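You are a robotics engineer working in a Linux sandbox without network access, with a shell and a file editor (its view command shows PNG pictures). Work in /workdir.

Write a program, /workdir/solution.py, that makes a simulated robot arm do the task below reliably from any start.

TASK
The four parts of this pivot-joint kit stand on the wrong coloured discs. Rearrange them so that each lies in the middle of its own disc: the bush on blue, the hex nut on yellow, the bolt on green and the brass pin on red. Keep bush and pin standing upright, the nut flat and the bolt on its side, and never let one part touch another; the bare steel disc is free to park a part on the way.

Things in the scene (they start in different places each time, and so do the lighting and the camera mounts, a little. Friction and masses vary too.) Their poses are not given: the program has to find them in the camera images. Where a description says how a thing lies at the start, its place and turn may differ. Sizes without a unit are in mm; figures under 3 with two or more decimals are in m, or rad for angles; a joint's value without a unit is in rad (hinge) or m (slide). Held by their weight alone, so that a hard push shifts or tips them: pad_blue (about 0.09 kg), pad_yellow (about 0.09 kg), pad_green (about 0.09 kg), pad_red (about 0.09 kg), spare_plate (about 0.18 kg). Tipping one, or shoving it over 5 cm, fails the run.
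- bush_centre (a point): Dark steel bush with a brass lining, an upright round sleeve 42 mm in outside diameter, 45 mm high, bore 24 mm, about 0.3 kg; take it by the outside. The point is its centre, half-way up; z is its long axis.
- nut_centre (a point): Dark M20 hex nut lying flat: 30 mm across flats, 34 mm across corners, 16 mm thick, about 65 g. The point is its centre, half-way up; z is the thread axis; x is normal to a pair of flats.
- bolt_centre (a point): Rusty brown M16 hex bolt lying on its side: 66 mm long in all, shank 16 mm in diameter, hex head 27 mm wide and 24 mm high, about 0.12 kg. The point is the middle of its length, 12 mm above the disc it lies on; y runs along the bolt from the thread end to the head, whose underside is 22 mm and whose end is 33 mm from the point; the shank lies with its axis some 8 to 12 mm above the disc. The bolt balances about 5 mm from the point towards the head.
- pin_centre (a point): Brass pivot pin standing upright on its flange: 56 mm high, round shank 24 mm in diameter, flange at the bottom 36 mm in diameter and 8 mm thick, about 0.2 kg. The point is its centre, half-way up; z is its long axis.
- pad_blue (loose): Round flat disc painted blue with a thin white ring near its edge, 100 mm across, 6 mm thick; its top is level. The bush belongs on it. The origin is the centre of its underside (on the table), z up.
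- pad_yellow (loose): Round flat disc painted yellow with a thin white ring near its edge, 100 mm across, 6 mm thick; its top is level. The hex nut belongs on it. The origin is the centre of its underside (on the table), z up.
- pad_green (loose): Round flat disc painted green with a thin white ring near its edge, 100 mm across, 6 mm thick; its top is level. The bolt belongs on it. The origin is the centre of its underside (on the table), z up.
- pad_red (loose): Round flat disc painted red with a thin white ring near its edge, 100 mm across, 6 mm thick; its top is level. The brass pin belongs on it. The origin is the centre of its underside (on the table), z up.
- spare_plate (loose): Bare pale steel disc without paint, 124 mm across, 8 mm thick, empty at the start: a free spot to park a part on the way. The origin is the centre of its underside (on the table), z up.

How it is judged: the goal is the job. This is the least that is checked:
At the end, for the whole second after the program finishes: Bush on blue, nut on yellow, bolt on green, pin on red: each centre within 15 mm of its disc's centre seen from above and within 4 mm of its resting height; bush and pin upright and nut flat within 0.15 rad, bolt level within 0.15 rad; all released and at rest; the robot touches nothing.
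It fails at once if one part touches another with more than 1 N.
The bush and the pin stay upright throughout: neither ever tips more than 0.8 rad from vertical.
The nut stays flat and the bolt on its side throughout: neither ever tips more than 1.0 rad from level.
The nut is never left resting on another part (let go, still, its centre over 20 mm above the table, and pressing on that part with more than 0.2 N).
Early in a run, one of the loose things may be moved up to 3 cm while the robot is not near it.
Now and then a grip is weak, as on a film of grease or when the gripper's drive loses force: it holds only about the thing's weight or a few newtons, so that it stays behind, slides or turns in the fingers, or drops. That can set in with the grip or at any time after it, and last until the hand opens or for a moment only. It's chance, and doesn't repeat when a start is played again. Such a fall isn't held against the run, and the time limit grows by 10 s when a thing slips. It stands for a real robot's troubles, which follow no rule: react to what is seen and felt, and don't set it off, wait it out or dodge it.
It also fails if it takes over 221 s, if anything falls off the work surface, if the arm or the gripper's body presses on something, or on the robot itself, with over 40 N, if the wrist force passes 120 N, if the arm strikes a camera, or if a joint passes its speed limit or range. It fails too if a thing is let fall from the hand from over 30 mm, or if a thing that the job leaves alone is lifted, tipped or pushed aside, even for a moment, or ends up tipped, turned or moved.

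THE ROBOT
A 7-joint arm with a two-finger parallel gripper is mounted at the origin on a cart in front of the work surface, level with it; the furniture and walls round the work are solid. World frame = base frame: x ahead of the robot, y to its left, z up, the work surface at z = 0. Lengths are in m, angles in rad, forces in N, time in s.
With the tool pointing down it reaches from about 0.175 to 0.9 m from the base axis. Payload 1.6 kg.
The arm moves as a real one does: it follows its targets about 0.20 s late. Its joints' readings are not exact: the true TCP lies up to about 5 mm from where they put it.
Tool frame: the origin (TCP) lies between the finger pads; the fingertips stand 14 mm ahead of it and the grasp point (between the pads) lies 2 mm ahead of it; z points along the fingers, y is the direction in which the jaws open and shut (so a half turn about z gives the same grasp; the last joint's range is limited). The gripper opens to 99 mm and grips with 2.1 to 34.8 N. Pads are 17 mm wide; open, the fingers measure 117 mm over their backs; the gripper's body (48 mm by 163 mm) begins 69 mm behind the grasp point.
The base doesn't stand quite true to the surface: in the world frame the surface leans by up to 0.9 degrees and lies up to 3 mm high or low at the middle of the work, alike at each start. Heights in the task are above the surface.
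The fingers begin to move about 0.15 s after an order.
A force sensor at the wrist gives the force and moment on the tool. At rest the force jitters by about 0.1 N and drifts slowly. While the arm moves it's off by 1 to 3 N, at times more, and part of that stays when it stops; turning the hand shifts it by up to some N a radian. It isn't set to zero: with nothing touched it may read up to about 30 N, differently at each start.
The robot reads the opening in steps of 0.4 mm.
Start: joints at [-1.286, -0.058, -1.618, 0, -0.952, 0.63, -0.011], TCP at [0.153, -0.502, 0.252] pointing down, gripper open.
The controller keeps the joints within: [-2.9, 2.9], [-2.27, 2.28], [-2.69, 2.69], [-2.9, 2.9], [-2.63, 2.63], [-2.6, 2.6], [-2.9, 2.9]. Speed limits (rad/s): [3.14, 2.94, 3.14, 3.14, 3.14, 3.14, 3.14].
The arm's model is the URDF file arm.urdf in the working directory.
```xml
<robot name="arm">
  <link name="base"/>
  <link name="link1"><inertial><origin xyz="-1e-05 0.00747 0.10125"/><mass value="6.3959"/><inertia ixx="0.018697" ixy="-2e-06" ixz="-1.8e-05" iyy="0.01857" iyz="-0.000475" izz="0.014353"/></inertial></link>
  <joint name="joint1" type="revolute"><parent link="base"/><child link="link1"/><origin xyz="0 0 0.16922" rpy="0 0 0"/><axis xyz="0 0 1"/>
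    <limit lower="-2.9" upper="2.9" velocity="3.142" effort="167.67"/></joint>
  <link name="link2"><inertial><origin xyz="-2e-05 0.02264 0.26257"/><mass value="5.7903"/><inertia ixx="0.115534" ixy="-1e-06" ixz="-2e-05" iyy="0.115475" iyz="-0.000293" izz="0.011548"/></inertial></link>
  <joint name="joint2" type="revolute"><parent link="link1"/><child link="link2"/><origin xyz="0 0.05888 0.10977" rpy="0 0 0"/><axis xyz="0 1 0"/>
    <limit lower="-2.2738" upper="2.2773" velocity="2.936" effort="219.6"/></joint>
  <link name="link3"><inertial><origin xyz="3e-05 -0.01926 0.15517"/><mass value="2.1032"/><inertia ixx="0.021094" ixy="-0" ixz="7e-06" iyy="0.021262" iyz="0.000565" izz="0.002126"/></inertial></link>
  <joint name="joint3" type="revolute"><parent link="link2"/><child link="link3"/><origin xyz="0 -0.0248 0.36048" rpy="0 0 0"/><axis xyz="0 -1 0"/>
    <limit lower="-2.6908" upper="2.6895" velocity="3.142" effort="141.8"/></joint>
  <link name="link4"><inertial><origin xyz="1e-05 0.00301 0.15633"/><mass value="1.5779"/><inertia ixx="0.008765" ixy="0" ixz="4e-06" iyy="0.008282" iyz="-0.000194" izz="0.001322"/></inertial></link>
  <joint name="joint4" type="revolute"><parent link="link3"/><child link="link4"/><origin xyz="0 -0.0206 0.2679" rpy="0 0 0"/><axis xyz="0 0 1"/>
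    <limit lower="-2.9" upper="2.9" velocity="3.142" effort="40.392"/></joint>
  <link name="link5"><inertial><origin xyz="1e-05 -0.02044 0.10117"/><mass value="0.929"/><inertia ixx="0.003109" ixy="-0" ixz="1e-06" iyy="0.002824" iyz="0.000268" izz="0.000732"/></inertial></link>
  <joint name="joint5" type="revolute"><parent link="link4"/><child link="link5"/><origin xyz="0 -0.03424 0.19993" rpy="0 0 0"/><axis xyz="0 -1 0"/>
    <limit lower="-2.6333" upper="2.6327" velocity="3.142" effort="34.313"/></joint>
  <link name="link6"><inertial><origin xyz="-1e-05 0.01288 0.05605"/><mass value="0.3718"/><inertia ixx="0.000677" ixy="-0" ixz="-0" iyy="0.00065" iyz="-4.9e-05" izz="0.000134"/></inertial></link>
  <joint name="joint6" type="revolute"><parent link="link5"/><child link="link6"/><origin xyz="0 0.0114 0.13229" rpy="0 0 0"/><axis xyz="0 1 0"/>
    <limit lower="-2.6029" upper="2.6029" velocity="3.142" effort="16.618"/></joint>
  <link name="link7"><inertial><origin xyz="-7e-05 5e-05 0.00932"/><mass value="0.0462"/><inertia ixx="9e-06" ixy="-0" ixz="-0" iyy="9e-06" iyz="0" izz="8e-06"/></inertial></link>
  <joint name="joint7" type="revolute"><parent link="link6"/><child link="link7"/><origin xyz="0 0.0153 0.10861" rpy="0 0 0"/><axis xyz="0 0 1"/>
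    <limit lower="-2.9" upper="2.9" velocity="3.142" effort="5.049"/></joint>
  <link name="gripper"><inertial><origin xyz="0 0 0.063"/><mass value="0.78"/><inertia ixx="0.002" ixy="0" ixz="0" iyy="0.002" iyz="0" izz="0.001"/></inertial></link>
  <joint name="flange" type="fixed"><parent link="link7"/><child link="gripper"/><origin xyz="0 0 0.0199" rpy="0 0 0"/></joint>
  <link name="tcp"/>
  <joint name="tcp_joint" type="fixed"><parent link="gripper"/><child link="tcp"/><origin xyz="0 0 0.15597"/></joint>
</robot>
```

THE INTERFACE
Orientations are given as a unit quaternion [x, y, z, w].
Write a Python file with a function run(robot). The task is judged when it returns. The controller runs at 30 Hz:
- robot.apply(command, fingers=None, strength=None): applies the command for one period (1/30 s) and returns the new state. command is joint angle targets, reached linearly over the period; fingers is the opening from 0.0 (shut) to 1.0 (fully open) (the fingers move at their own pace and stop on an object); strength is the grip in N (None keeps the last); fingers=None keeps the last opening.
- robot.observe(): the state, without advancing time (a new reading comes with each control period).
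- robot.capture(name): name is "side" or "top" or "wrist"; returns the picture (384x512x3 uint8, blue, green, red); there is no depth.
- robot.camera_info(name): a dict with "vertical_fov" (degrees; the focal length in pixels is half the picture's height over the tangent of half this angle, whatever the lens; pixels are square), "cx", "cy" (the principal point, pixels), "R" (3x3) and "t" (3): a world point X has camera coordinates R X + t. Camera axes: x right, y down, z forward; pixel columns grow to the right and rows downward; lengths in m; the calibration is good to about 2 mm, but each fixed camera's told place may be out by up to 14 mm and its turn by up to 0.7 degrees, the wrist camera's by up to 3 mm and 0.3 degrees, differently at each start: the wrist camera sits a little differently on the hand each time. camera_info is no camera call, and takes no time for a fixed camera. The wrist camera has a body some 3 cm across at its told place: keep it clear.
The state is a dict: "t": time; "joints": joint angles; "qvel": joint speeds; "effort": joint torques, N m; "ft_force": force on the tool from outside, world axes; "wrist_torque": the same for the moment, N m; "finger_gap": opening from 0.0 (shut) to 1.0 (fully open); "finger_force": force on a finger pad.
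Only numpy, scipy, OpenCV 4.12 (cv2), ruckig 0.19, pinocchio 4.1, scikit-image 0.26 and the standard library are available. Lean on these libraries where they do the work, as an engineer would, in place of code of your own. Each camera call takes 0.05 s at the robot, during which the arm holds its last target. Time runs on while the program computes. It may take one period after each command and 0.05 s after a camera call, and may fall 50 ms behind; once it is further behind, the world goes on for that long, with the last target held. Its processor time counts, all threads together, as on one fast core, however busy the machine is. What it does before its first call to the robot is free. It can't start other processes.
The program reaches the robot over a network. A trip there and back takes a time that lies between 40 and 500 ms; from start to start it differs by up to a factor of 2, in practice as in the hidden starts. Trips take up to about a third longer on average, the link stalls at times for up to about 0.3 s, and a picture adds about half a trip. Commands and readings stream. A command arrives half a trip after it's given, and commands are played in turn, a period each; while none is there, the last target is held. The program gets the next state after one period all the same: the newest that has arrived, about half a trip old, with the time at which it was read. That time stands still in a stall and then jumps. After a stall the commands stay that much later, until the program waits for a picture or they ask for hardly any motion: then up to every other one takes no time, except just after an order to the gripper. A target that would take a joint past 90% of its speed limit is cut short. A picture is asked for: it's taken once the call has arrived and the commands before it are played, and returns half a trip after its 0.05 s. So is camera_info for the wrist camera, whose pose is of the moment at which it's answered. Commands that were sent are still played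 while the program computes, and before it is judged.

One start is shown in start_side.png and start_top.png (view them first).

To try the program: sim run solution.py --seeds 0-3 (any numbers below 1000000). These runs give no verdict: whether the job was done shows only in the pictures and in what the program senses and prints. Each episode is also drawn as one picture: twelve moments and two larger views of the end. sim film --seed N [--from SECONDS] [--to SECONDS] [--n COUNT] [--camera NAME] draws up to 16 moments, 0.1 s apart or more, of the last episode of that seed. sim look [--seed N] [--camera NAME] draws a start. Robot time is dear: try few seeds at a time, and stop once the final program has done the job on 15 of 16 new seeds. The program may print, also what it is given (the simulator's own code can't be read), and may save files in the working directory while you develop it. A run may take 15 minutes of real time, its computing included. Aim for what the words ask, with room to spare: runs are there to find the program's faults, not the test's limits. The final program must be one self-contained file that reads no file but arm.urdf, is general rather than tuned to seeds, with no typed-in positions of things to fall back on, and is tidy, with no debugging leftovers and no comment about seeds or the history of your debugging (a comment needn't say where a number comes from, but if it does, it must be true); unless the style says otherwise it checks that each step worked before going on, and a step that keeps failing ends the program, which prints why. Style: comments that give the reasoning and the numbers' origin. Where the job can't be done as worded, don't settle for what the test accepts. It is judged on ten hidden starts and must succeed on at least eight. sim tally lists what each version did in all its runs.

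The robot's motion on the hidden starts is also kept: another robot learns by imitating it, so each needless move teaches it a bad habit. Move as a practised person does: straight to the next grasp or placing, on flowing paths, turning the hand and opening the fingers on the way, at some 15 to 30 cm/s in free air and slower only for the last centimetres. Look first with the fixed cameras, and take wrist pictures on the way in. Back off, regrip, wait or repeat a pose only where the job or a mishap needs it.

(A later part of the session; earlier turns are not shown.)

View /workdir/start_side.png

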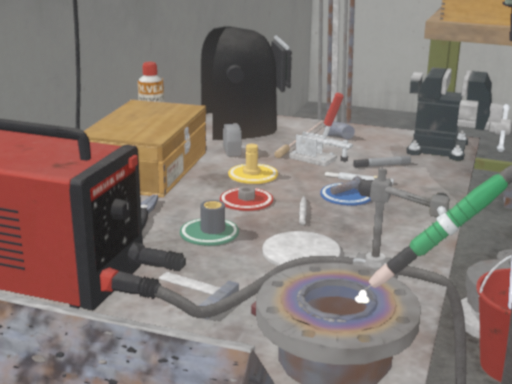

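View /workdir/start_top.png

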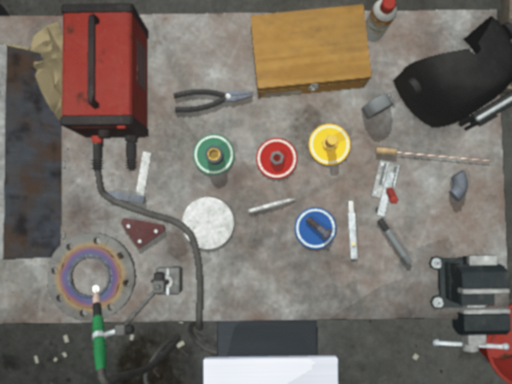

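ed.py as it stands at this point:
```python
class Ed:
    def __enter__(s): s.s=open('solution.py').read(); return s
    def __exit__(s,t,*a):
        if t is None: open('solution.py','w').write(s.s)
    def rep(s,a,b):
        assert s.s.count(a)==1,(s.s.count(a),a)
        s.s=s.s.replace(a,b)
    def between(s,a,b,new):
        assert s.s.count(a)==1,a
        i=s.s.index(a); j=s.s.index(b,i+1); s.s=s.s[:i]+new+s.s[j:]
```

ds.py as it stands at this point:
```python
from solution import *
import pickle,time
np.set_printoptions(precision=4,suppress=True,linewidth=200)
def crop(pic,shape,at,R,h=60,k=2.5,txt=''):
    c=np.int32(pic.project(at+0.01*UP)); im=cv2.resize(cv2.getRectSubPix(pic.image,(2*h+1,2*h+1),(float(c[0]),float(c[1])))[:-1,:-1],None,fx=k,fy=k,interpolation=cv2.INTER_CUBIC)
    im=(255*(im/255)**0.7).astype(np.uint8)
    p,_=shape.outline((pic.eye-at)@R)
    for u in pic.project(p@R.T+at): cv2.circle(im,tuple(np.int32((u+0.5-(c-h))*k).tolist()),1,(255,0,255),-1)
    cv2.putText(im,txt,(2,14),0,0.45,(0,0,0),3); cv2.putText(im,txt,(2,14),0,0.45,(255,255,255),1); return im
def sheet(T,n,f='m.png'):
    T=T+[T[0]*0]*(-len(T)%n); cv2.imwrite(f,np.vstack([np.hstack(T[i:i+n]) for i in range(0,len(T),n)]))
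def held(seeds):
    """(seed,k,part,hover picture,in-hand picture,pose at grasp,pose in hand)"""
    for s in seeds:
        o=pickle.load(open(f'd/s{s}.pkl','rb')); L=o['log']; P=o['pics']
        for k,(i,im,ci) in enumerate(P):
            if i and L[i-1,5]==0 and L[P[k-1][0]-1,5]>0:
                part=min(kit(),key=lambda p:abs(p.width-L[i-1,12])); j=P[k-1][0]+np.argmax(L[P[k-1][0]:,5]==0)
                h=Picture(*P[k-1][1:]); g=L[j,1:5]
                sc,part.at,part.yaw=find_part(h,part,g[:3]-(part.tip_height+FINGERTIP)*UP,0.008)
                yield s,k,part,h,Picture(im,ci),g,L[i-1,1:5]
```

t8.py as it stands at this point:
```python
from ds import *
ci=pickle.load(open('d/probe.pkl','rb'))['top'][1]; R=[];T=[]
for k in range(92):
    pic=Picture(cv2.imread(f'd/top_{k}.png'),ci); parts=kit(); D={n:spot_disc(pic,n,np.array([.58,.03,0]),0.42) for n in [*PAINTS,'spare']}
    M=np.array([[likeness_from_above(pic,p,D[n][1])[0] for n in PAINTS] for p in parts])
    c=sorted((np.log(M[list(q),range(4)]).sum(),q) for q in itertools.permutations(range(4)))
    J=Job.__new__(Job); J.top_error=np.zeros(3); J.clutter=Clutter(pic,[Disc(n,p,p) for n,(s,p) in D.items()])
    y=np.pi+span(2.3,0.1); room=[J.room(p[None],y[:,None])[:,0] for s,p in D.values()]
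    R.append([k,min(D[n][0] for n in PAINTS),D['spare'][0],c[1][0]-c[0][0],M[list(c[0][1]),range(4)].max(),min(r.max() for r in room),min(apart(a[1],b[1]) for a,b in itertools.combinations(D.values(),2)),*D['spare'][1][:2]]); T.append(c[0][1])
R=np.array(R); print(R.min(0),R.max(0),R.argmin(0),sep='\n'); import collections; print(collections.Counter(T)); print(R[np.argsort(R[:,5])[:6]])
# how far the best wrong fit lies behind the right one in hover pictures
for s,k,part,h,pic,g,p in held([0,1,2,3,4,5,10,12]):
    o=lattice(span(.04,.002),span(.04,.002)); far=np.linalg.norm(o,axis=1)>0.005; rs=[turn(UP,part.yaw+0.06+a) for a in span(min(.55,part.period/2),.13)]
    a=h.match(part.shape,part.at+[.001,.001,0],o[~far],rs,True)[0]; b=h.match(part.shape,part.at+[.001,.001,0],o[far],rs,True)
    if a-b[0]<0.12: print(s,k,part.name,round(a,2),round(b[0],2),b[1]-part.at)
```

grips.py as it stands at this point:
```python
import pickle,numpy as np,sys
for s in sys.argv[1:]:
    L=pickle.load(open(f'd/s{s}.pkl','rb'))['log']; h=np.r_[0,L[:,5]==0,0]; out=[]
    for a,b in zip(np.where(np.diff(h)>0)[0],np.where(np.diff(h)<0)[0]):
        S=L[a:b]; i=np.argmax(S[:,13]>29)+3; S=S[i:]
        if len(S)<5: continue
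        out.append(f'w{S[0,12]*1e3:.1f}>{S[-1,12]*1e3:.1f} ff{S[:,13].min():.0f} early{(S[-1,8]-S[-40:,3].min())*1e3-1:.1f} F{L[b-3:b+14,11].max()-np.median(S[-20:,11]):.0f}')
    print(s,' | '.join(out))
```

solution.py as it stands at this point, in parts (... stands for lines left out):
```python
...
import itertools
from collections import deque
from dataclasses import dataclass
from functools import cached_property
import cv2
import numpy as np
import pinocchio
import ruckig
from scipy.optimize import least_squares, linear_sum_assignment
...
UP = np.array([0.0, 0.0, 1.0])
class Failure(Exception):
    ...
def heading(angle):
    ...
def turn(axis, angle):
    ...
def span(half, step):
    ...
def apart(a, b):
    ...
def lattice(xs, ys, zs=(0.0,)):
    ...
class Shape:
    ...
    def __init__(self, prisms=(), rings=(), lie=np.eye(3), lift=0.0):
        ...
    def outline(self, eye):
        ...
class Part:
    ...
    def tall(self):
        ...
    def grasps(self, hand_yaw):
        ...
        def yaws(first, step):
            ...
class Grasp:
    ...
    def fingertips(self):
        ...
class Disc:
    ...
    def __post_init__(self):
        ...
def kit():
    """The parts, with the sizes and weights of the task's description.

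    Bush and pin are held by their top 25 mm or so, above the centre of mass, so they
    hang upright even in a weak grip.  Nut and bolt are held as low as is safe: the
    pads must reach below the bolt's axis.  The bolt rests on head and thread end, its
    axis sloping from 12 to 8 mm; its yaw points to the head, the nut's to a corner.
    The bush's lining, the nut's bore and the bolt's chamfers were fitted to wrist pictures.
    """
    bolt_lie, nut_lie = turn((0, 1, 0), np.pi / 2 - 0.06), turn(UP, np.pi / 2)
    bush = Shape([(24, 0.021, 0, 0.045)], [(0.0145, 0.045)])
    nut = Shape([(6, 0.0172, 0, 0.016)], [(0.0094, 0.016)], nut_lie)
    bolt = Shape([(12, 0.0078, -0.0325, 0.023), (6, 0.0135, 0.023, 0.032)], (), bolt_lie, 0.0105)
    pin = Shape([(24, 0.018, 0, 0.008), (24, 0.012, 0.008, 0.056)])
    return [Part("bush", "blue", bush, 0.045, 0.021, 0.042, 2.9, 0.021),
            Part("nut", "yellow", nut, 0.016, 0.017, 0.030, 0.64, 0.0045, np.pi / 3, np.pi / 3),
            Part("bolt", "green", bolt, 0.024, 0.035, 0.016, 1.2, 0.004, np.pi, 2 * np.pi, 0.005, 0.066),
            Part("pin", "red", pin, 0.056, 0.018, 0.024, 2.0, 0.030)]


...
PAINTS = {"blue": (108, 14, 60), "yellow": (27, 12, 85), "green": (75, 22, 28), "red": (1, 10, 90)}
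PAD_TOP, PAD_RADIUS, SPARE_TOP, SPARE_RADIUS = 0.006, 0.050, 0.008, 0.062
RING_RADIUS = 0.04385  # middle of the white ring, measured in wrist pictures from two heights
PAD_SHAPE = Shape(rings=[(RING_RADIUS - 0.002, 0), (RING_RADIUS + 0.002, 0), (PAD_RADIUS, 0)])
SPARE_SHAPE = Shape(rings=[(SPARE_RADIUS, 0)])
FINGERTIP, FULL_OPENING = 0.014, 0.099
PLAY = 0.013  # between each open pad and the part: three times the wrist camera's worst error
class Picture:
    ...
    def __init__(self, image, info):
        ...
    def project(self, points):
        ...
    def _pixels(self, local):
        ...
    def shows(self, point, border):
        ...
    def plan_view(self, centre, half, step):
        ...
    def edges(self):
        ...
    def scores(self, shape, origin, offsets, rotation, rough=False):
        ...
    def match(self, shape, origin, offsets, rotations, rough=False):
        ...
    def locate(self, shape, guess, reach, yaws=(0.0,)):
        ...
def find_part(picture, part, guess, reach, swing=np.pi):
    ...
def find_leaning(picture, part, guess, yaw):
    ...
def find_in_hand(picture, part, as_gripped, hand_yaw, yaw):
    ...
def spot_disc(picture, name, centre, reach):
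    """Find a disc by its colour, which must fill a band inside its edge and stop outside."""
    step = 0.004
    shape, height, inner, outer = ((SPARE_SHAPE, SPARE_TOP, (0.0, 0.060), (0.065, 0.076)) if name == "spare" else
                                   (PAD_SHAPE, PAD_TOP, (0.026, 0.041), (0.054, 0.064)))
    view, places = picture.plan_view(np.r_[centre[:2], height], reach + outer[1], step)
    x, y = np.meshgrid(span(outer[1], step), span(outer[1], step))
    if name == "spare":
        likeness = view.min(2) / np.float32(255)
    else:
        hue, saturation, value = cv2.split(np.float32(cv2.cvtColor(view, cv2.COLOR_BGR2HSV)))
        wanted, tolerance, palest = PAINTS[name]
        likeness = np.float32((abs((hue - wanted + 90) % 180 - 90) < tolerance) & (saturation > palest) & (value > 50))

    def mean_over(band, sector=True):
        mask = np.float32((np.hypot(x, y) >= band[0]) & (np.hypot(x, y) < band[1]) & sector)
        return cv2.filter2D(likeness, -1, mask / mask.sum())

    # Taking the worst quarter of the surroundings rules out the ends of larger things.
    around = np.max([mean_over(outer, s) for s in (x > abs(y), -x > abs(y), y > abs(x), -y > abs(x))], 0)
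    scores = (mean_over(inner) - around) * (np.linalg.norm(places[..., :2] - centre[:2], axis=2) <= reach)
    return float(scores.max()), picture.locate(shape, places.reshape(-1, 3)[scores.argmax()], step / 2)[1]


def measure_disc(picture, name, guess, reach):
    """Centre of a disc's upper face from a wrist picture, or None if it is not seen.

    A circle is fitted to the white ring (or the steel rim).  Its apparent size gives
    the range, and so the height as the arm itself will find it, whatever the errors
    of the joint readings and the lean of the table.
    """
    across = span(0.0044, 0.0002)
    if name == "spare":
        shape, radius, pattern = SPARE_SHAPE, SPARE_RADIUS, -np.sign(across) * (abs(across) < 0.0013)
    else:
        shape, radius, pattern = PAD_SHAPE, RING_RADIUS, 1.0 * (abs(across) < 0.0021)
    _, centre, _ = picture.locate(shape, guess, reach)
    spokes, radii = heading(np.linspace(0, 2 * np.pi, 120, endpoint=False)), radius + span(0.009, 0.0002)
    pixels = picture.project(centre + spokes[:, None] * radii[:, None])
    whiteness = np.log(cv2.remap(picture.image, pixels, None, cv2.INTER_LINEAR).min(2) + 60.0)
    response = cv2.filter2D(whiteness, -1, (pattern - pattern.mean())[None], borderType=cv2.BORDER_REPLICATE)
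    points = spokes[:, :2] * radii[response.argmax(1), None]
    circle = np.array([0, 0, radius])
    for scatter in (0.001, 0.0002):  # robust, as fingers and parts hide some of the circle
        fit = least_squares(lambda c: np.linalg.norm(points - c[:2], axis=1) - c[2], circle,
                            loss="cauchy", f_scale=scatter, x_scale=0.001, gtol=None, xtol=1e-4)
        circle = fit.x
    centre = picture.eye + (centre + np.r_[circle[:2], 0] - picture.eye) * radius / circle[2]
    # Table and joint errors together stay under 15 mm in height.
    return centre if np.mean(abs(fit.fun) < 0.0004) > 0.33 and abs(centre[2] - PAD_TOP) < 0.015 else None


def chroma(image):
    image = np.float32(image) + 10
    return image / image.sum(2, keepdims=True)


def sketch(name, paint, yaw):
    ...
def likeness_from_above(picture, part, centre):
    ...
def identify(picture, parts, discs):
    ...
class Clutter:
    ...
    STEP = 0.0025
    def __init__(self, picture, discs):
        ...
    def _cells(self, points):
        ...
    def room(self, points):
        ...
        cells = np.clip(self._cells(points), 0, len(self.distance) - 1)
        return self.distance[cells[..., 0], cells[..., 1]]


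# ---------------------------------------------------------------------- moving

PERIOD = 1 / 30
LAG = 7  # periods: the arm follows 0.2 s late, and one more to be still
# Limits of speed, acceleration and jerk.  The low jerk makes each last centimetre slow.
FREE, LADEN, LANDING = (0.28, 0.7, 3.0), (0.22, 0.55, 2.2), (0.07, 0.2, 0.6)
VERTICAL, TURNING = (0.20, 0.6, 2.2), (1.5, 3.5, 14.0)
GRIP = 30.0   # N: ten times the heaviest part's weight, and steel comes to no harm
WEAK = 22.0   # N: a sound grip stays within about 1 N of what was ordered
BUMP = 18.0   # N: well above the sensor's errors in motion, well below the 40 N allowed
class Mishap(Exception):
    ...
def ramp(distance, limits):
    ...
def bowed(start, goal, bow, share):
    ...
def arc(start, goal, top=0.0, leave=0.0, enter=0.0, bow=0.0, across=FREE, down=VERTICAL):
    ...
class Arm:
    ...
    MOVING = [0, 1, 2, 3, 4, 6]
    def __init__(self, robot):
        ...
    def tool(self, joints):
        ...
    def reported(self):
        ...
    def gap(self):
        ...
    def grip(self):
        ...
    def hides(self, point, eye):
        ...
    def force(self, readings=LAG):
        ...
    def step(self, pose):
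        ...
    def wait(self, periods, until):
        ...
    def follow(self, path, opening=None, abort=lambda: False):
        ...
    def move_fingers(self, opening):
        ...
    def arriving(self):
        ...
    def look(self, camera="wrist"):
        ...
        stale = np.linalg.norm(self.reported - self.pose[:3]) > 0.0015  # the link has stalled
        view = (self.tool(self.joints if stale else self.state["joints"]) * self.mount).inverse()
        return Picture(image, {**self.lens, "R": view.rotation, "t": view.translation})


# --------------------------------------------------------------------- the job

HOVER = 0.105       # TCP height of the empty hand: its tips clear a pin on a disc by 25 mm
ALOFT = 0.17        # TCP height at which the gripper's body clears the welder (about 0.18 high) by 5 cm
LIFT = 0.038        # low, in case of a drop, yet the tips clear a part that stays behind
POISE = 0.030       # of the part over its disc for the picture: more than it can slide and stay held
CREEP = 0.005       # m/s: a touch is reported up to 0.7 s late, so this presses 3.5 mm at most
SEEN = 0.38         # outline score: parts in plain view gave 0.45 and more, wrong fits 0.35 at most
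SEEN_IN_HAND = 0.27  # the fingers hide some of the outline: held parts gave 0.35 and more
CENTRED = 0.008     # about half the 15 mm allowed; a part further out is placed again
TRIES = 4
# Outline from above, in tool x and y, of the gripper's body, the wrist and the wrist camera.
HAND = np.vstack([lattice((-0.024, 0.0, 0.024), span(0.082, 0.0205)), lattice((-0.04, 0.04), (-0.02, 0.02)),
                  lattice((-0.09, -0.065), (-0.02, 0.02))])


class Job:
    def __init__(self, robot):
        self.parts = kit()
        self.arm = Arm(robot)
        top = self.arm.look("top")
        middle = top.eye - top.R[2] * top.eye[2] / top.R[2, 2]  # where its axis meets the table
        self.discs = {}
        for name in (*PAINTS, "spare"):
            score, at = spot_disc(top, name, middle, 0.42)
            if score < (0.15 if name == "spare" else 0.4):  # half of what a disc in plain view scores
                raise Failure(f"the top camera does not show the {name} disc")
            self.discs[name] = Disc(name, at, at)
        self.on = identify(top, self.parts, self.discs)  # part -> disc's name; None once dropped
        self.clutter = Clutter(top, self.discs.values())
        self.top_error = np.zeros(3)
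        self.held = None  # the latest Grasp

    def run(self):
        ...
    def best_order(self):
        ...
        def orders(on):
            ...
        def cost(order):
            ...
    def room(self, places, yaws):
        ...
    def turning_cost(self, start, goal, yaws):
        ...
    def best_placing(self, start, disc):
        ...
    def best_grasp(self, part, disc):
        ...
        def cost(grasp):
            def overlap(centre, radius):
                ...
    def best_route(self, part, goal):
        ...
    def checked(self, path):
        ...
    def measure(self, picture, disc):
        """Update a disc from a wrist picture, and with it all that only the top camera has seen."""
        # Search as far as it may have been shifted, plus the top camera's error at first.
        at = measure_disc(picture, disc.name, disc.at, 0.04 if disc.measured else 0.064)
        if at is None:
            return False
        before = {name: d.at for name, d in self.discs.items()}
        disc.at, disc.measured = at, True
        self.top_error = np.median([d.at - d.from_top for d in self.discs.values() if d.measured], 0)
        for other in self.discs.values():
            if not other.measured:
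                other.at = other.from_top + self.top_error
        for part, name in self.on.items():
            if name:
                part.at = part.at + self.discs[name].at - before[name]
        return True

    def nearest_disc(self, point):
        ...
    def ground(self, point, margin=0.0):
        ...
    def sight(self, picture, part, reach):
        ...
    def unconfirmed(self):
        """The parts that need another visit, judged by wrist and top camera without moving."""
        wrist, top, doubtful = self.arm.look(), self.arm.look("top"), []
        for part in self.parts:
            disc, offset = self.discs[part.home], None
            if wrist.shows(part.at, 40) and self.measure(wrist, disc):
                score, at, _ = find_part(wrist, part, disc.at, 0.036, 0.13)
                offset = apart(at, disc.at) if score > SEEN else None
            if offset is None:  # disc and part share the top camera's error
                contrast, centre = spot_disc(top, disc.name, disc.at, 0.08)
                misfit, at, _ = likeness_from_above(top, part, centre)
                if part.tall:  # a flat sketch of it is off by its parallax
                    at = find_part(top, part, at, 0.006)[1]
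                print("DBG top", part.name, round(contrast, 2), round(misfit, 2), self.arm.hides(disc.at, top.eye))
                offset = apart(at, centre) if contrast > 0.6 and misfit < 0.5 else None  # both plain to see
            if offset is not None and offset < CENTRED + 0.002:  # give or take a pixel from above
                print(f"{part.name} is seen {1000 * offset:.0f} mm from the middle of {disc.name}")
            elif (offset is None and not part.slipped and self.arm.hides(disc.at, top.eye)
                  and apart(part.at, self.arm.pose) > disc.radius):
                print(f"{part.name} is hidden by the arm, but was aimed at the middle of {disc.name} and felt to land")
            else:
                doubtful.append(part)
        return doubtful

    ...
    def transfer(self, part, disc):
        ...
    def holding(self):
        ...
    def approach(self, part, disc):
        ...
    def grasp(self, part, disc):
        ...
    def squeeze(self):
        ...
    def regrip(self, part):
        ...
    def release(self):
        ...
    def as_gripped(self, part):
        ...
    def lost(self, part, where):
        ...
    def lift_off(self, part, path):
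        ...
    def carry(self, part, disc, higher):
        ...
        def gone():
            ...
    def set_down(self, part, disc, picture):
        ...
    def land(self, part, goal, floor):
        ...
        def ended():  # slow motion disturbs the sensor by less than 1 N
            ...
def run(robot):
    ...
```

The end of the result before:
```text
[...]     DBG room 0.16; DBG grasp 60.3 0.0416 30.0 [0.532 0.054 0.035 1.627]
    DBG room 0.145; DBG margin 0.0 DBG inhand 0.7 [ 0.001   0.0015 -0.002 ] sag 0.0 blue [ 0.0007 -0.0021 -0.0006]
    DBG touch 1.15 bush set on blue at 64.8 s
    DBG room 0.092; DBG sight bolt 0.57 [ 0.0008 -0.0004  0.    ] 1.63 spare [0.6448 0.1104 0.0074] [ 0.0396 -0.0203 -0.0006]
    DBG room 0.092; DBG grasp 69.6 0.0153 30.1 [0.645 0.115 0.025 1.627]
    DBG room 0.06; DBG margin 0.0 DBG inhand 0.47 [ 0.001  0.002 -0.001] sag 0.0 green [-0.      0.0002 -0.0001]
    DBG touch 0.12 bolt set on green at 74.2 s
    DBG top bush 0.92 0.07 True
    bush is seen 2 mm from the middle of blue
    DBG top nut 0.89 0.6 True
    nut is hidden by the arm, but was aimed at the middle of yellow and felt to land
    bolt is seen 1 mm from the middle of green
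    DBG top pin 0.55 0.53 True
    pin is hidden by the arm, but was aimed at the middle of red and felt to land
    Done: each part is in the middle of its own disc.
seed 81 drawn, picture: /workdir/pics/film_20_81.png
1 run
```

```bash
cd /workdir; cp solution.py d/solution_dbg.py; sed -i '/print("DBG/d' solution.py; python - <<'E'
from ed import Ed
with Ed() as e:
    e.rep("LAG = 7  # periods: the arm follows 0.2 s late, and one more to be still","LAG = 7  # periods before a command can show in the readings: the arm's 0.2 s and the shortest trip")
    e.between("HOVER = 0.105","# Outline from above",'''HOVER = 0.105        # TCP height of the empty hand: its tips clear a pin on a disc by over 25 mm
ALOFT = 0.17         # TCP height at which the gripper's body clears the welder (about 0.18 high) by 5 cm
LIFT = 0.038         # low, in case of a drop, yet the tips clear a part that stays behind
POISE = 0.030        # of the part over its disc for the picture: more than it can slide and stay held
CREEP = 0.005        # m/s: a touch is reported some 0.6 s late, so this presses on by about 3 mm
SEEN = 0.38          # outline score: parts in plain view give about 0.5 to 0.75, wrong fits about 0.3
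SEEN_IN_HAND = 0.27  # lower, as the fingers hide some of the outline and the search is narrow
CENTRED = 0.008      # about half the 15 mm allowed; a part found further out is placed again
TRIES = 4
''')
    e.rep("# half of what a disc in plain view scores","# about half of what a disc in plain view scores")
    e.rep('''        self.top_error = np.median([d.at - d.from_top for d in self.discs.values() if d.measured], 0)
''','''        # The median ignores a disc that was shifted; a tie goes to the smaller error.
        errors = [d.at - d.from_top for d in self.discs.values() if d.measured]
        self.top_error = np.median(errors + [np.zeros(3)] * (len(errors) % 2 == 0), 0)
''')
    e.rep('''    return [Part("bush", "blue", bush, 0.045, 0.021, 0.042, 2.9, 0.021),
            Part("nut", "yellow", nut, 0.016, 0.017, 0.030, 0.64, 0.0045, np.pi / 3, np.pi / 3),
            Part("bolt", "green", bolt, 0.024, 0.035, 0.016, 1.2, 0.004, np.pi, 2 * np.pi, 0.005, 0.066),
            Part("pin", "red", pin, 0.056, 0.018, 0.024, 2.0, 0.030)]
''','''    return [Part("bush", "blue", bush, height=0.045, radius=0.021, width=0.042, weight=2.9, tip_height=0.021),
            Part("nut", "yellow", nut, height=0.016, radius=0.017, width=0.030, weight=0.64, tip_height=0.0045,
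                 grip_step=np.pi / 3, period=np.pi / 3),
            Part("bolt", "green", bolt, height=0.024, radius=0.035, width=0.016, weight=1.2, tip_height=0.004,
                 grip_step=np.pi, period=2 * np.pi, balance=0.005, length=0.066),
            Part("pin", "red", pin, height=0.056, radius=0.018, width=0.024, weight=2.0, tip_height=0.030)]
''')
E
grep -n -i "dbg\|seed" solution.py; sed -n '/# --- handling/,$p' solution.py; sim run solution.py --seeds 1000-1003 | tee d/final.txt
```

```text
    # --- handling

    def transfer(self, part, disc):
        """Bring a part to the middle of a disc.  False if it turns out to be there already."""
        for _ in range(TRIES):
            try:
                in_hand = self.holding()  # still, after a mishap
                if not in_hand:
                    self.approach(part, disc)
                    if apart(part.at, disc.at) < CENTRED:
                        self.on[part] = disc.name
                        return False
                    self.grasp(part, disc)
                self.set_down(part, disc, self.carry(part, disc, higher=in_hand))
                print(f"{part.name} set on {disc.name} at {self.arm.state['t']:.1f} s")
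                return True
            except Mishap as mishap:
                print(f"{part.name} at {self.arm.state['t']:.1f} s: {mishap}")
        raise Failure(f"{TRIES} tries did not bring the {part.name} to the {disc.name} disc")

    def holding(self):
        """The fingers are told to shut fully, so they do if the part is gone."""
        return self.arm.opening == 0 and self.arm.gap > self.held.width - 0.006

    def approach(self, part, disc):
        """Go over the part, turning and opening on the way, and look; from higher up if need be."""
        arm = self.arm
        for height, reach in ((HOVER, 0.07), (HOVER + 0.09, 0.14)):
            grasp = self.best_grasp(part, disc)
            goal = np.r_[grasp.pose[:2], height, grasp.pose[3]]
            leave = max([p.at[2] + p.height + FINGERTIP for p in self.parts if apart(p.at, arm.pose) < 0.09], default=0)
            # Fingers less than 55 mm apart would hide some of the disc.
            arm.follow(self.checked(arc(arm.pose, goal, leave=leave)), opening=max(grasp.width + 2 * PLAY, 0.055))
            if self.sight(arm.look(), part, reach):
                return
        raise Failure(f"the {part.name} is not to be seen, or has fallen over")

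    def grasp(self, part, disc):
        arm = self.arm
        self.held = grasp = self.best_grasp(part, disc)
        grasp.pose[2] = max(grasp.pose[2], *(self.ground(tip, 0.006)[2] + 0.003 + FINGERTIP
                                             for tip in grasp.fingertips()))
        # Be over the part before the tips pass its top, or any part's top if it is far off.
        enter = part.at[2] + part.height + FINGERTIP + 0.005 if apart(arm.pose, grasp.pose) < 0.04 else HOVER - 0.015
        arm.follow(self.checked(arc(arm.pose, grasp.pose, enter=enter)), opening=grasp.width + 2 * PLAY)
        self.squeeze()
        if arm.grip < WEAK and abs(arm.gap - grasp.width) < 0.004:
            self.regrip(part)
        if arm.grip < WEAK or abs(arm.gap - grasp.width) > 0.004:
            report = f"the grip is not right ({arm.grip:.0f} N at {1000 * arm.gap:.0f} mm)"
            self.release()
            raise Mishap(report)
        part.slipped = False

    def squeeze(self):
        """Shut the fingers and wait until the readings show them stopped."""
        arm = self.arm
        arm.move_fingers(self.held.width - 0.004)
        arm.opening = 0.0
        arm.wait(45, lambda: arm.gap < self.held.width + 0.001 or arm.grip > WEAK)
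        touched = arm.state["t"]  # the force builds up within a few readings
        arm.wait(20, lambda: arm.grip > WEAK or arm.state["t"] > touched + 0.15)

    def regrip(self, part):
        print(f"{part.name}: the grip feels weak ({self.arm.grip:.0f} N), gripping afresh")
        self.release()
        self.arm.wait(45, lambda: self.arm.gap > self.held.width + 0.004)
        self.squeeze()

    def release(self):
        """Open just enough to leave.  The fingers answer sooner than the arm, so it may follow at once."""
        self.arm.opening = self.arm.gap
        self.arm.move_fingers(max(self.held.width + 2 * PLAY, self.arm.gap))

    def as_gripped(self, part):
        """Place and yaw of the part if it has not moved in the hand since it was taken up."""
        turned = self.arm.pose[3] - self.held.pose[3]
        return self.arm.pose[:3] + turn(UP, turned) @ (part.at - self.held.pose[:3]), part.yaw + turned

    def lost(self, part, where):
        self.on[part], part.at = None, self.ground(where)
        return Mishap("it slipped from the fingers")

    def lift_off(self, part, path):
        """Play the first 4 mm of a carry and return the rest.

        If the grip is felt to fail this early, the part is still between the pads and can be regripped.
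        """
        count = np.argmax(path[:, 2] > path[0, 2] + 0.004)
        for i in range(count):
            self.arm.step(path[i])
            if self.arm.grip < WEAK:
                for pose in path[:i][::-1]:
                    self.arm.step(pose)
                self.regrip(part)
                return path
        return path[count:]

    def carry(self, part, disc, higher):
        """Bring the part over the disc, feeling all the while that it is held, and take a picture."""
        arm = self.arm
        goal = np.r_[disc.at + (self.held.pose[2] - part.at[2]) * UP, self.best_placing(arm.pose, disc)[1]]
        goal[2] += 0.04 * higher  # after a bump or a poor view
        bow, lift = self.best_route(part, goal)
        top = goal[2] + lift
        goal[2] += POISE
        path = self.checked(arc(arm.pose, goal, top, leave=top - 0.014, bow=bow, across=LADEN))
        last_held = arm.reported

        def gone():
            part.slipped |= arm.grip < WEAK
            if self.holding():
                last_held[:] = arm.reported
            return not self.holding()

        arm.follow(path if higher else self.lift_off(part, path), abort=gone)
        arm.wait(60, lambda: gone() or arm.arriving())
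        picture = None if gone() else arm.look()
        if gone():
            raise self.lost(part, last_held)
        return picture

    def set_down(self, part, disc, picture):
        """Aim the part as it is seen in the hand at the disc, so that the camera's errors cancel."""
        arm = self.arm
        expected = disc.at
        if not self.measure(picture, disc):
            raise Mishap(f"the {disc.name} disc is not to be seen")
        if apart(disc.at, expected) > 0.01 and self.room(disc.at[None], arm.pose[3:])[0] < 0.012:
            raise Mishap(f"the {disc.name} disc lies nearer the clutter than thought")
        as_gripped, yaw = self.as_gripped(part)
        score, at, sag = find_in_hand(picture, part, as_gripped, arm.pose[3], yaw)
        if score < SEEN_IN_HAND:  # its pose is unclear: allow for half the longest slide
            at, sag = as_gripped, 0.012
        elif part.slipped:  # felt, though a slide of a few mm hardly shows
            sag = max(sag, 0.004)
        if sag > 0:
            print(f"{part.name}: it may have slid in the fingers, allowing {1000 * sag:.0f} mm")
            part.slipped = True
        drop = disc.at[2] - as_gripped[2]
        floor = arm.pose[2] + drop - 0.008
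        # The arm yields 1 mm to about 4 N, so aiming that much low makes a soft but sure touch.
        self.land(part, arm.pose + np.r_[(disc.at - at)[:2], min(0.0, drop + sag - 0.001), 0], floor)
        self.release()
        self.on[part], part.at, part.yaw = disc.name, disc.at, yaw

    def land(self, part, goal, floor):
        """Lower the part to `goal`, and if need be slowly on towards `floor`, until the disc is felt."""
        arm = self.arm
        path = arc(arm.pose, goal, enter=goal[2] + 0.005, down=LANDING)
        for i in range(LAG):  # these readings are still of the arm at rest
            arm.step(path[min(i, len(path) - 1)])
        laden = arm.force()[2]

        def ended():  # slow motion disturbs the sensor by less than 1 N
            return arm.force(2)[2] - laden > part.weight / 2 + 1.2 or not self.holding()

        for pose in path[LAG:]:
            if arm.force(2)[2] - laden > BUMP / 2:
                break
            arm.step(pose)
        arm.wait(30, lambda: ended() or arm.reported[2] < goal[2] + 0.0006)
        arm.wait(3, ended)
        while not ended():
            if arm.pose[2] < floor:
                raise Mishap("nothing is felt under it")
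            arm.step(arm.pose - (0, 0, CREEP * PERIOD, 0))
        if not self.holding():
            raise self.lost(part, arm.pose)
        arm.step(np.r_[arm.pose[:2], arm.reported[2], arm.pose[3]])  # let the pressure off


def run(robot):
    try:
        Job(robot).run()
        print("Done: each part is in the middle of its own disc.")
    except (Failure, Mishap) as reason:
        print(f"Stopped: {reason}.")
seed 1000: ran (69.38 s, 0.94 s of it while the program computed)
  peaks (forces smoothed over 0.04 s; joint_speed as a share of its limit): {'wrist_N': 10.43, 'joint_speed': 0.41}
  printed:
    bolt set on spare at 14.8 s
    bush set on blue at 24.5 s
    bolt set on green at 35.1 s
    nut set on spare at 45.3 s
    pin set on red at 55.3 s
    nut set on yellow at 65.1 s
    bush is seen 3 mm from the middle of blue
    nut is seen 2 mm from the middle of yellow
    bolt is seen 0 mm from the middle of green
    pin is seen 2 mm from the middle of red
    Done: each part is in the middle of its own disc.
seed 1001: ran (54.87 s, 0.82 s of it while the program computed)
  peaks (forces smoothed over 0.04 s; joint_speed as a share of its limit): {'wrist_N': 8.85, 'joint_speed': 0.27}
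  printed:
    bolt set on spare at 11.3 s
    bush set on blue at 21.9 s
    pin set on red at 31.9 s
    nut set on yellow at 40.9 s
    bolt set on green at 50.8 s
    bush is seen 1 mm from the middle of blue
    nut is seen 1 mm from the middle of yellow
    bolt is seen 1 mm from the middle of green
    pin is seen 1 mm from the middle of red
    Done: each part is in the middle of its own disc.
seed 1002: ran (56.05 s, 0.76 s of it while the program computed)
  peaks (forces smoothed over 0.04 s; joint_speed as a share of its limit): {'wrist_N': 9.22, 'joint_speed': 0.48}
  printed:
    nut set on spare at 11.4 s
    pin set on red at 21.1 s
    bush set on blue at 30.3 s
    bolt: the grip feels weak (3 N), gripping afresh
    bolt set on green at 42.6 s
    nut set on yellow at 52.1 s
    bush is seen 4 mm from the middle of blue
    nut is seen 1 mm from the middle of yellow
    bolt is seen 0 mm from the middle of green
    pin is seen 3 mm from the middle of red
    Done: each part is in the middle of its own disc.
seed 1003: ran (59.8 s, 0.78 s of it while the program computed)
  peaks (forces smoothed over 0.04 s; joint_speed as a share of its limit): {'wrist_N': 8.79, 'joint_speed': 0.42}
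  printed:
    nut set on spare at 12.2 s
    pin set on red at 21.6 s
    bush set on blue at 32.8 s
    bolt set on green at 44.0 s
    nut: the grip feels weak (2 N), gripping afresh
    nut set on yellow at 55.5 s
    bush is seen 4 mm from the middle of blue
    nut is seen 0 mm from the middle of yellow
    bolt is seen 8 mm from the middle of green
    pin is seen 8 mm from the middle of red
    Done: each part is in the middle of its own disc.
seed 1000 drawn, picture: /workdir/pics/film_24_1000.png
seed 1001 drawn, picture: /workdir/pics/film_24_1001.png
seed 1002 drawn, picture: /workdir/pics/film_24_1002.png
seed 1003 drawn, picture: /workdir/pics/film_24_1003.png
4 run
```

```bash
cd /workdir; cat > ends.py <<'E'
import cv2,numpy as np,sys,glob,os
T=[]
for s in sys.argv[1:]:
    f=cv2.imread(max(glob.glob(f'pics/film_*_{s}.png'),key=os.path.getmtime))
    t=np.hstack([cv2.resize(f[800:1000,740:1060],None,fx=1.75,fy=1.75,interpolation=cv2.INTER_CUBIC),f[740:1090,205:405]]); cv2.putText(t,s,(3,18),0,.6,(0,255,255),2); T.append(t)
cv2.imwrite('m.png',np.vstack([np.hstack(T[i:i+2]) for i in range(0,len(T),2)]))
E
python ends.py 1000 1001 1002 1003
```

View /workdir/m.png

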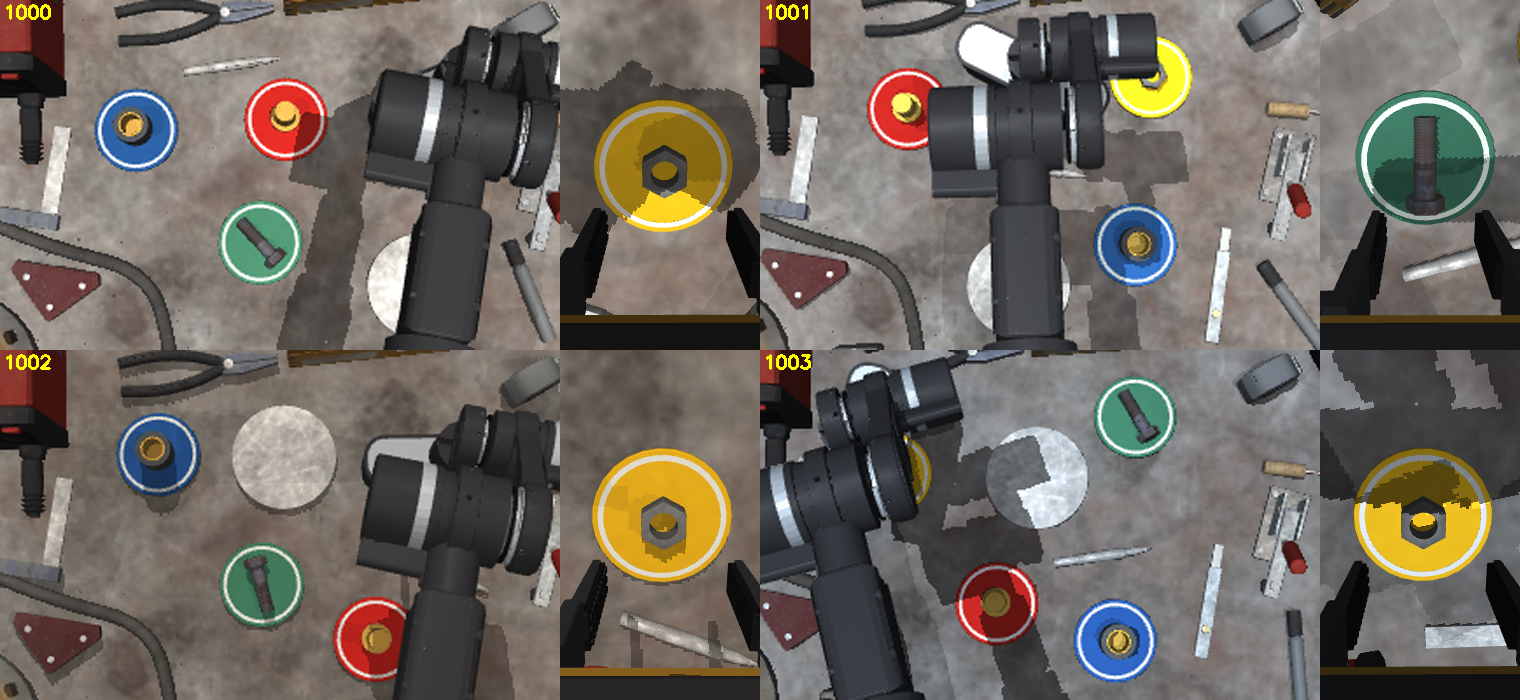

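```bash
cd /workdir; cat > t12.py <<'E'
from ds import *
for s in [0,1,2,3,4,5,10,12,58,81]:
    P=pickle.load(open(f'd/s{s}.pkl','rb'))['pics']; tops=[Picture(*p[1:]) for p in P if 35<p[2]['vertical_fov']<38]; out=[]
    for part in kit():
        c0=spot_disc(tops[0],part.home,np.array([.58,.03,0]),.42)[1]; k,c=spot_disc(tops[-1],part.home,c0+[.005,.003,0],.08); m,at,_=likeness_from_above(tops[-1],part,c)
        if part.tall: at=find_part(tops[-1],part,at,.006)[1]
        if k>.6 and m<.5: out.append(f'{part.name} disc {apart(c,c0)*1e3:.1f} part {apart(at,c)*1e3:.1f}')
    print(s,' | '.join(out))
E
python t12.py; python - <<'E'
from ed import Ed
with Ed() as e:
    e.between('def measure_disc(','def chroma','''def fit_circle(picture, name, centre):
    """Fit a disc's white ring (or steel rim) from a centre good to a few mm, in that centre's plane.

    Returns the centre, the ratio of apparent to true size, and the share of the circle that fits.
    """
    across = span(0.0044, 0.0002)
    if name == "spare":  # a step down in brightness
        radius, pattern = SPARE_RADIUS, -np.sign(across) * (abs(across) < 0.0013)
    else:  # a white bar 4 mm wide
        radius, pattern = RING_RADIUS, 1.0 * (abs(across) < 0.0021)
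    spokes, radii = heading(np.linspace(0, 2 * np.pi, 120, endpoint=False)), radius + span(0.009, 0.0002)
    pixels = picture.project(centre + spokes[:, None] * radii[:, None])
    whiteness = np.log(cv2.remap(picture.image, pixels, None, cv2.INTER_LINEAR).min(2) + 60.0)
    response = cv2.filter2D(whiteness, -1, (pattern - pattern.mean())[None], borderType=cv2.BORDER_REPLICATE)
    points = spokes[:, :2] * radii[response.argmax(1), None]
    circle = np.array([0, 0, radius])
    for scatter in (0.001, 0.0002):  # robust, as fingers and parts hide some of the circle
        fit = least_squares(lambda c: np.linalg.norm(points - c[:2], axis=1) - c[2], circle,
                            loss="cauchy", f_scale=scatter, x_scale=0.001, gtol=None, xtol=1e-4)
        circle = fit.x
    return centre + np.r_[circle[:2], 0], circle[2] / radius, np.mean(abs(fit.fun) < 0.0004)


def measure_disc(picture, name, guess, reach):
    """Centre of a disc's upper face from a wrist picture, or None if it is not seen.

    Its apparent size gives the range, and so the height as the arm itself will find it,
    whatever the errors of the joint readings and the lean of the table.
    """
    rough = picture.locate(SPARE_SHAPE if name == "spare" else PAD_SHAPE, guess, reach)[1]
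    centre, size, share = fit_circle(picture, name, rough)
    centre = picture.eye + (centre - picture.eye) / size
    # Table and joint errors together stay under 15 mm in height.
    return centre if share > 0.33 and abs(centre[2] - PAD_TOP) < 0.015 else None


''')
    e.rep('''    shape, height, inner, outer = ((SPARE_SHAPE, SPARE_TOP, (0.0, 0.060), (0.065, 0.076)) if name == "spare" else
                                   (PAD_SHAPE, PAD_TOP, (0.026, 0.041), (0.054, 0.064)))''','''    height, inner, outer = ((SPARE_TOP, (0.0, 0.060), (0.065, 0.076)) if name == "spare" else
                            (PAD_TOP, (0.026, 0.041), (0.054, 0.064)))''')
    e.rep("picture.locate(shape, places.reshape(-1, 3)[scores.argmax()], step / 2)[1]","fit_circle(picture, name, places.reshape(-1, 3)[scores.argmax()])[0]")
    e.rep("which must fill a band inside its edge and stop outside.","which must fill a band inside its edge and stop outside: (score, centre).")
E
echo after; python t12.py;  OMP_NUM_THREADS=1 python t8.py 2>&1 | head -4
```

```text
0 bush disc 1.0 part 6.3 | nut disc 0.6 part 7.2 | bolt disc 4.2 part 4.5
1 bush disc 1.0 part 3.3 | bolt disc 0.3 part 5.7 | pin disc 0.3 part 4.0
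2 bush disc 6.2 part 3.4 | bolt disc 2.1 part 4.5 | pin disc 8.2 part 3.6
3 bush disc 1.0 part 5.1 | bolt disc 3.0 part 2.8 | pin disc 0.6 part 2.3
4 bush disc 0.3 part 0.6 | nut disc 0.3 part 0.0 | pin disc 0.3 part 3.4
5 nut disc 0.3 part 0.0 | pin disc 0.3 part 0.6
10 bush disc 0.3 part 2.8 | nut disc 3.4 part 4.5 | pin disc 1.4 part 5.7
12 bush disc 0.3 part 0.9 | bolt disc 4.5 part 4.0
58 bush disc 0.3 part 0.9 | pin disc 4.8 part 3.9
81 bush disc 1.0 part 2.9
after
0 bush disc 0.1 part 3.6 | nut disc 0.3 part 4.5 | bolt disc 0.1 part 2.8
1 bush disc 0.5 part 0.9 | bolt disc 0.3 part 2.0 | pin disc 0.4 part 2.0
2 bush disc 0.2 part 3.7 | bolt disc 0.4 part 5.7 | pin disc 0.4 part 2.6
3 bush disc 0.2 part 2.9 | bolt disc 0.1 part 4.0 | pin disc 0.2 part 1.8
4 bush disc 0.1 part 0.9 | nut disc 0.1 part 2.0 | pin disc 0.1 part 3.7
5 nut disc 0.0 part 0.0 | pin disc 0.1 part 1.7
10 bush disc 0.1 part 1.8 | nut disc 0.3 part 2.0 | pin disc 0.3 part 2.9
12 bush disc 0.2 part 0.8 | bolt disc 0.1 part 2.0
58 bush disc 0.0 part 0.6 | bolt disc 1.3 part 34.0 | pin disc 0.0 part 0.9
81 bush disc 0.3 part 1.8
[ 0.      0.7959  0.229   1.1011  0.1347  0.0125  0.1203  0.4439 -0.1716]
[91.      0.9337  0.4358  3.5824  0.4789  0.0924  0.167   0.7202  0.2516]
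[ 0 10 87 45 62 39 81 36 40]
Counter({(2, 3, 0, 1): 29, (3, 2, 1, 0): 23, (2, 3, 1, 0): 23, (3, 2, 0, 1): 17})
```

```bash
cd /workdir; sed -i 's/contrast > 0.6 and/contrast > 0.72 and/' solution.py; md5sum solution.py; sim run solution.py --seeds 2000-2003 | tee d/final.txt; python ends.py 2000 2001 2002 2003
```

View /workdir/m.png

```text
0d31ceb4e84df8ce86262385fc45736f  solution.py
seed 2000: ran (51.12 s, 0.92 s of it while the program computed)
  peaks (forces smoothed over 0.04 s; joint_speed as a share of its limit): {'wrist_N': 6.24, 'joint_speed': 0.26}
  printed:
    bolt set on spare at 11.0 s
    bush set on blue at 20.3 s
    pin set on red at 30.1 s
    nut set on yellow at 38.8 s
    bolt set on green at 47.5 s
    bush is seen 1 mm from the middle of blue
    nut is seen 2 mm from the middle of yellow
    bolt is seen 1 mm from the middle of green
    pin is seen 2 mm from the middle of red
    Done: each part is in the middle of its own disc.
seed 2001: ran (71.06 s, 0.67 s of it while the program computed)
  peaks (forces smoothed over 0.04 s; joint_speed as a share of its limit): {'wrist_N': 21.76, 'joint_speed': 0.27}
  printed:
    nut: it may have slid in the fingers, allowing 4 mm
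    nut set on spare at 13.0 s
    bolt set on green at 23.9 s
    nut set on yellow at 33.9 s
    pin set on spare at 43.7 s
    bush: the grip feels weak (16 N), gripping afresh
    bush set on blue at 56.5 s
    pin set on red at 66.8 s
    bush is seen 3 mm from the middle of blue
    nut is seen 0 mm from the middle of yellow
    bolt is hidden by the arm, but was aimed at the middle of green and felt to land
    pin is seen 1 mm from the middle of red
    Done: each part is in the middle of its own disc.
seed 2002: ran (59.84 s, 0.62 s of it while the program computed)
  peaks (forces smoothed over 0.04 s; joint_speed as a share of its limit): {'wrist_N': 8.63, 'joint_speed': 0.46}
  printed:
    pin set on spare at 11.5 s
    bush set on blue at 20.5 s
    pin set on red at 29.0 s
    nut set on spare at 38.0 s
    bolt set on green at 47.3 s
    nut set on yellow at 56.1 s
    bush is seen 1 mm from the middle of blue
    nut is seen 0 mm from the middle of yellow
    bolt is seen 0 mm from the middle of green
    pin is seen 6 mm from the middle of red
    Done: each part is in the middle of its own disc.
seed 2003: ran (65.58 s, 0.93 s of it while the program computed)
  peaks (forces smoothed over 0.04 s; joint_speed as a share of its limit): {'wrist_N': 15.91, 'joint_speed': 0.35}
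  printed:
    bolt: it may have slid in the fingers, allowing 9 mm
    bolt set on spare at 12.8 s
    nut set on yellow at 22.1 s
    bolt set on green at 32.8 s
    bush set on spare at 41.9 s
    pin set on red at 51.6 s
    bush set on blue at 61.6 s
    bush is seen 1 mm from the middle of blue
    nut is seen 2 mm from the middle of yellow
    bolt is seen 0 mm from the middle of green
    pin is seen 1 mm from the middle of red
    Done: each part is in the middle of its own disc.
seed 2000 drawn, picture: /workdir/pics/film_28_2000.png
seed 2001 drawn, picture: /workdir/pics/film_28_2001.png
seed 2002 drawn, picture: /workdir/pics/film_28_2002.png
seed 2003 drawn, picture: /workdir/pics/film_28_2003.png
4 run
```

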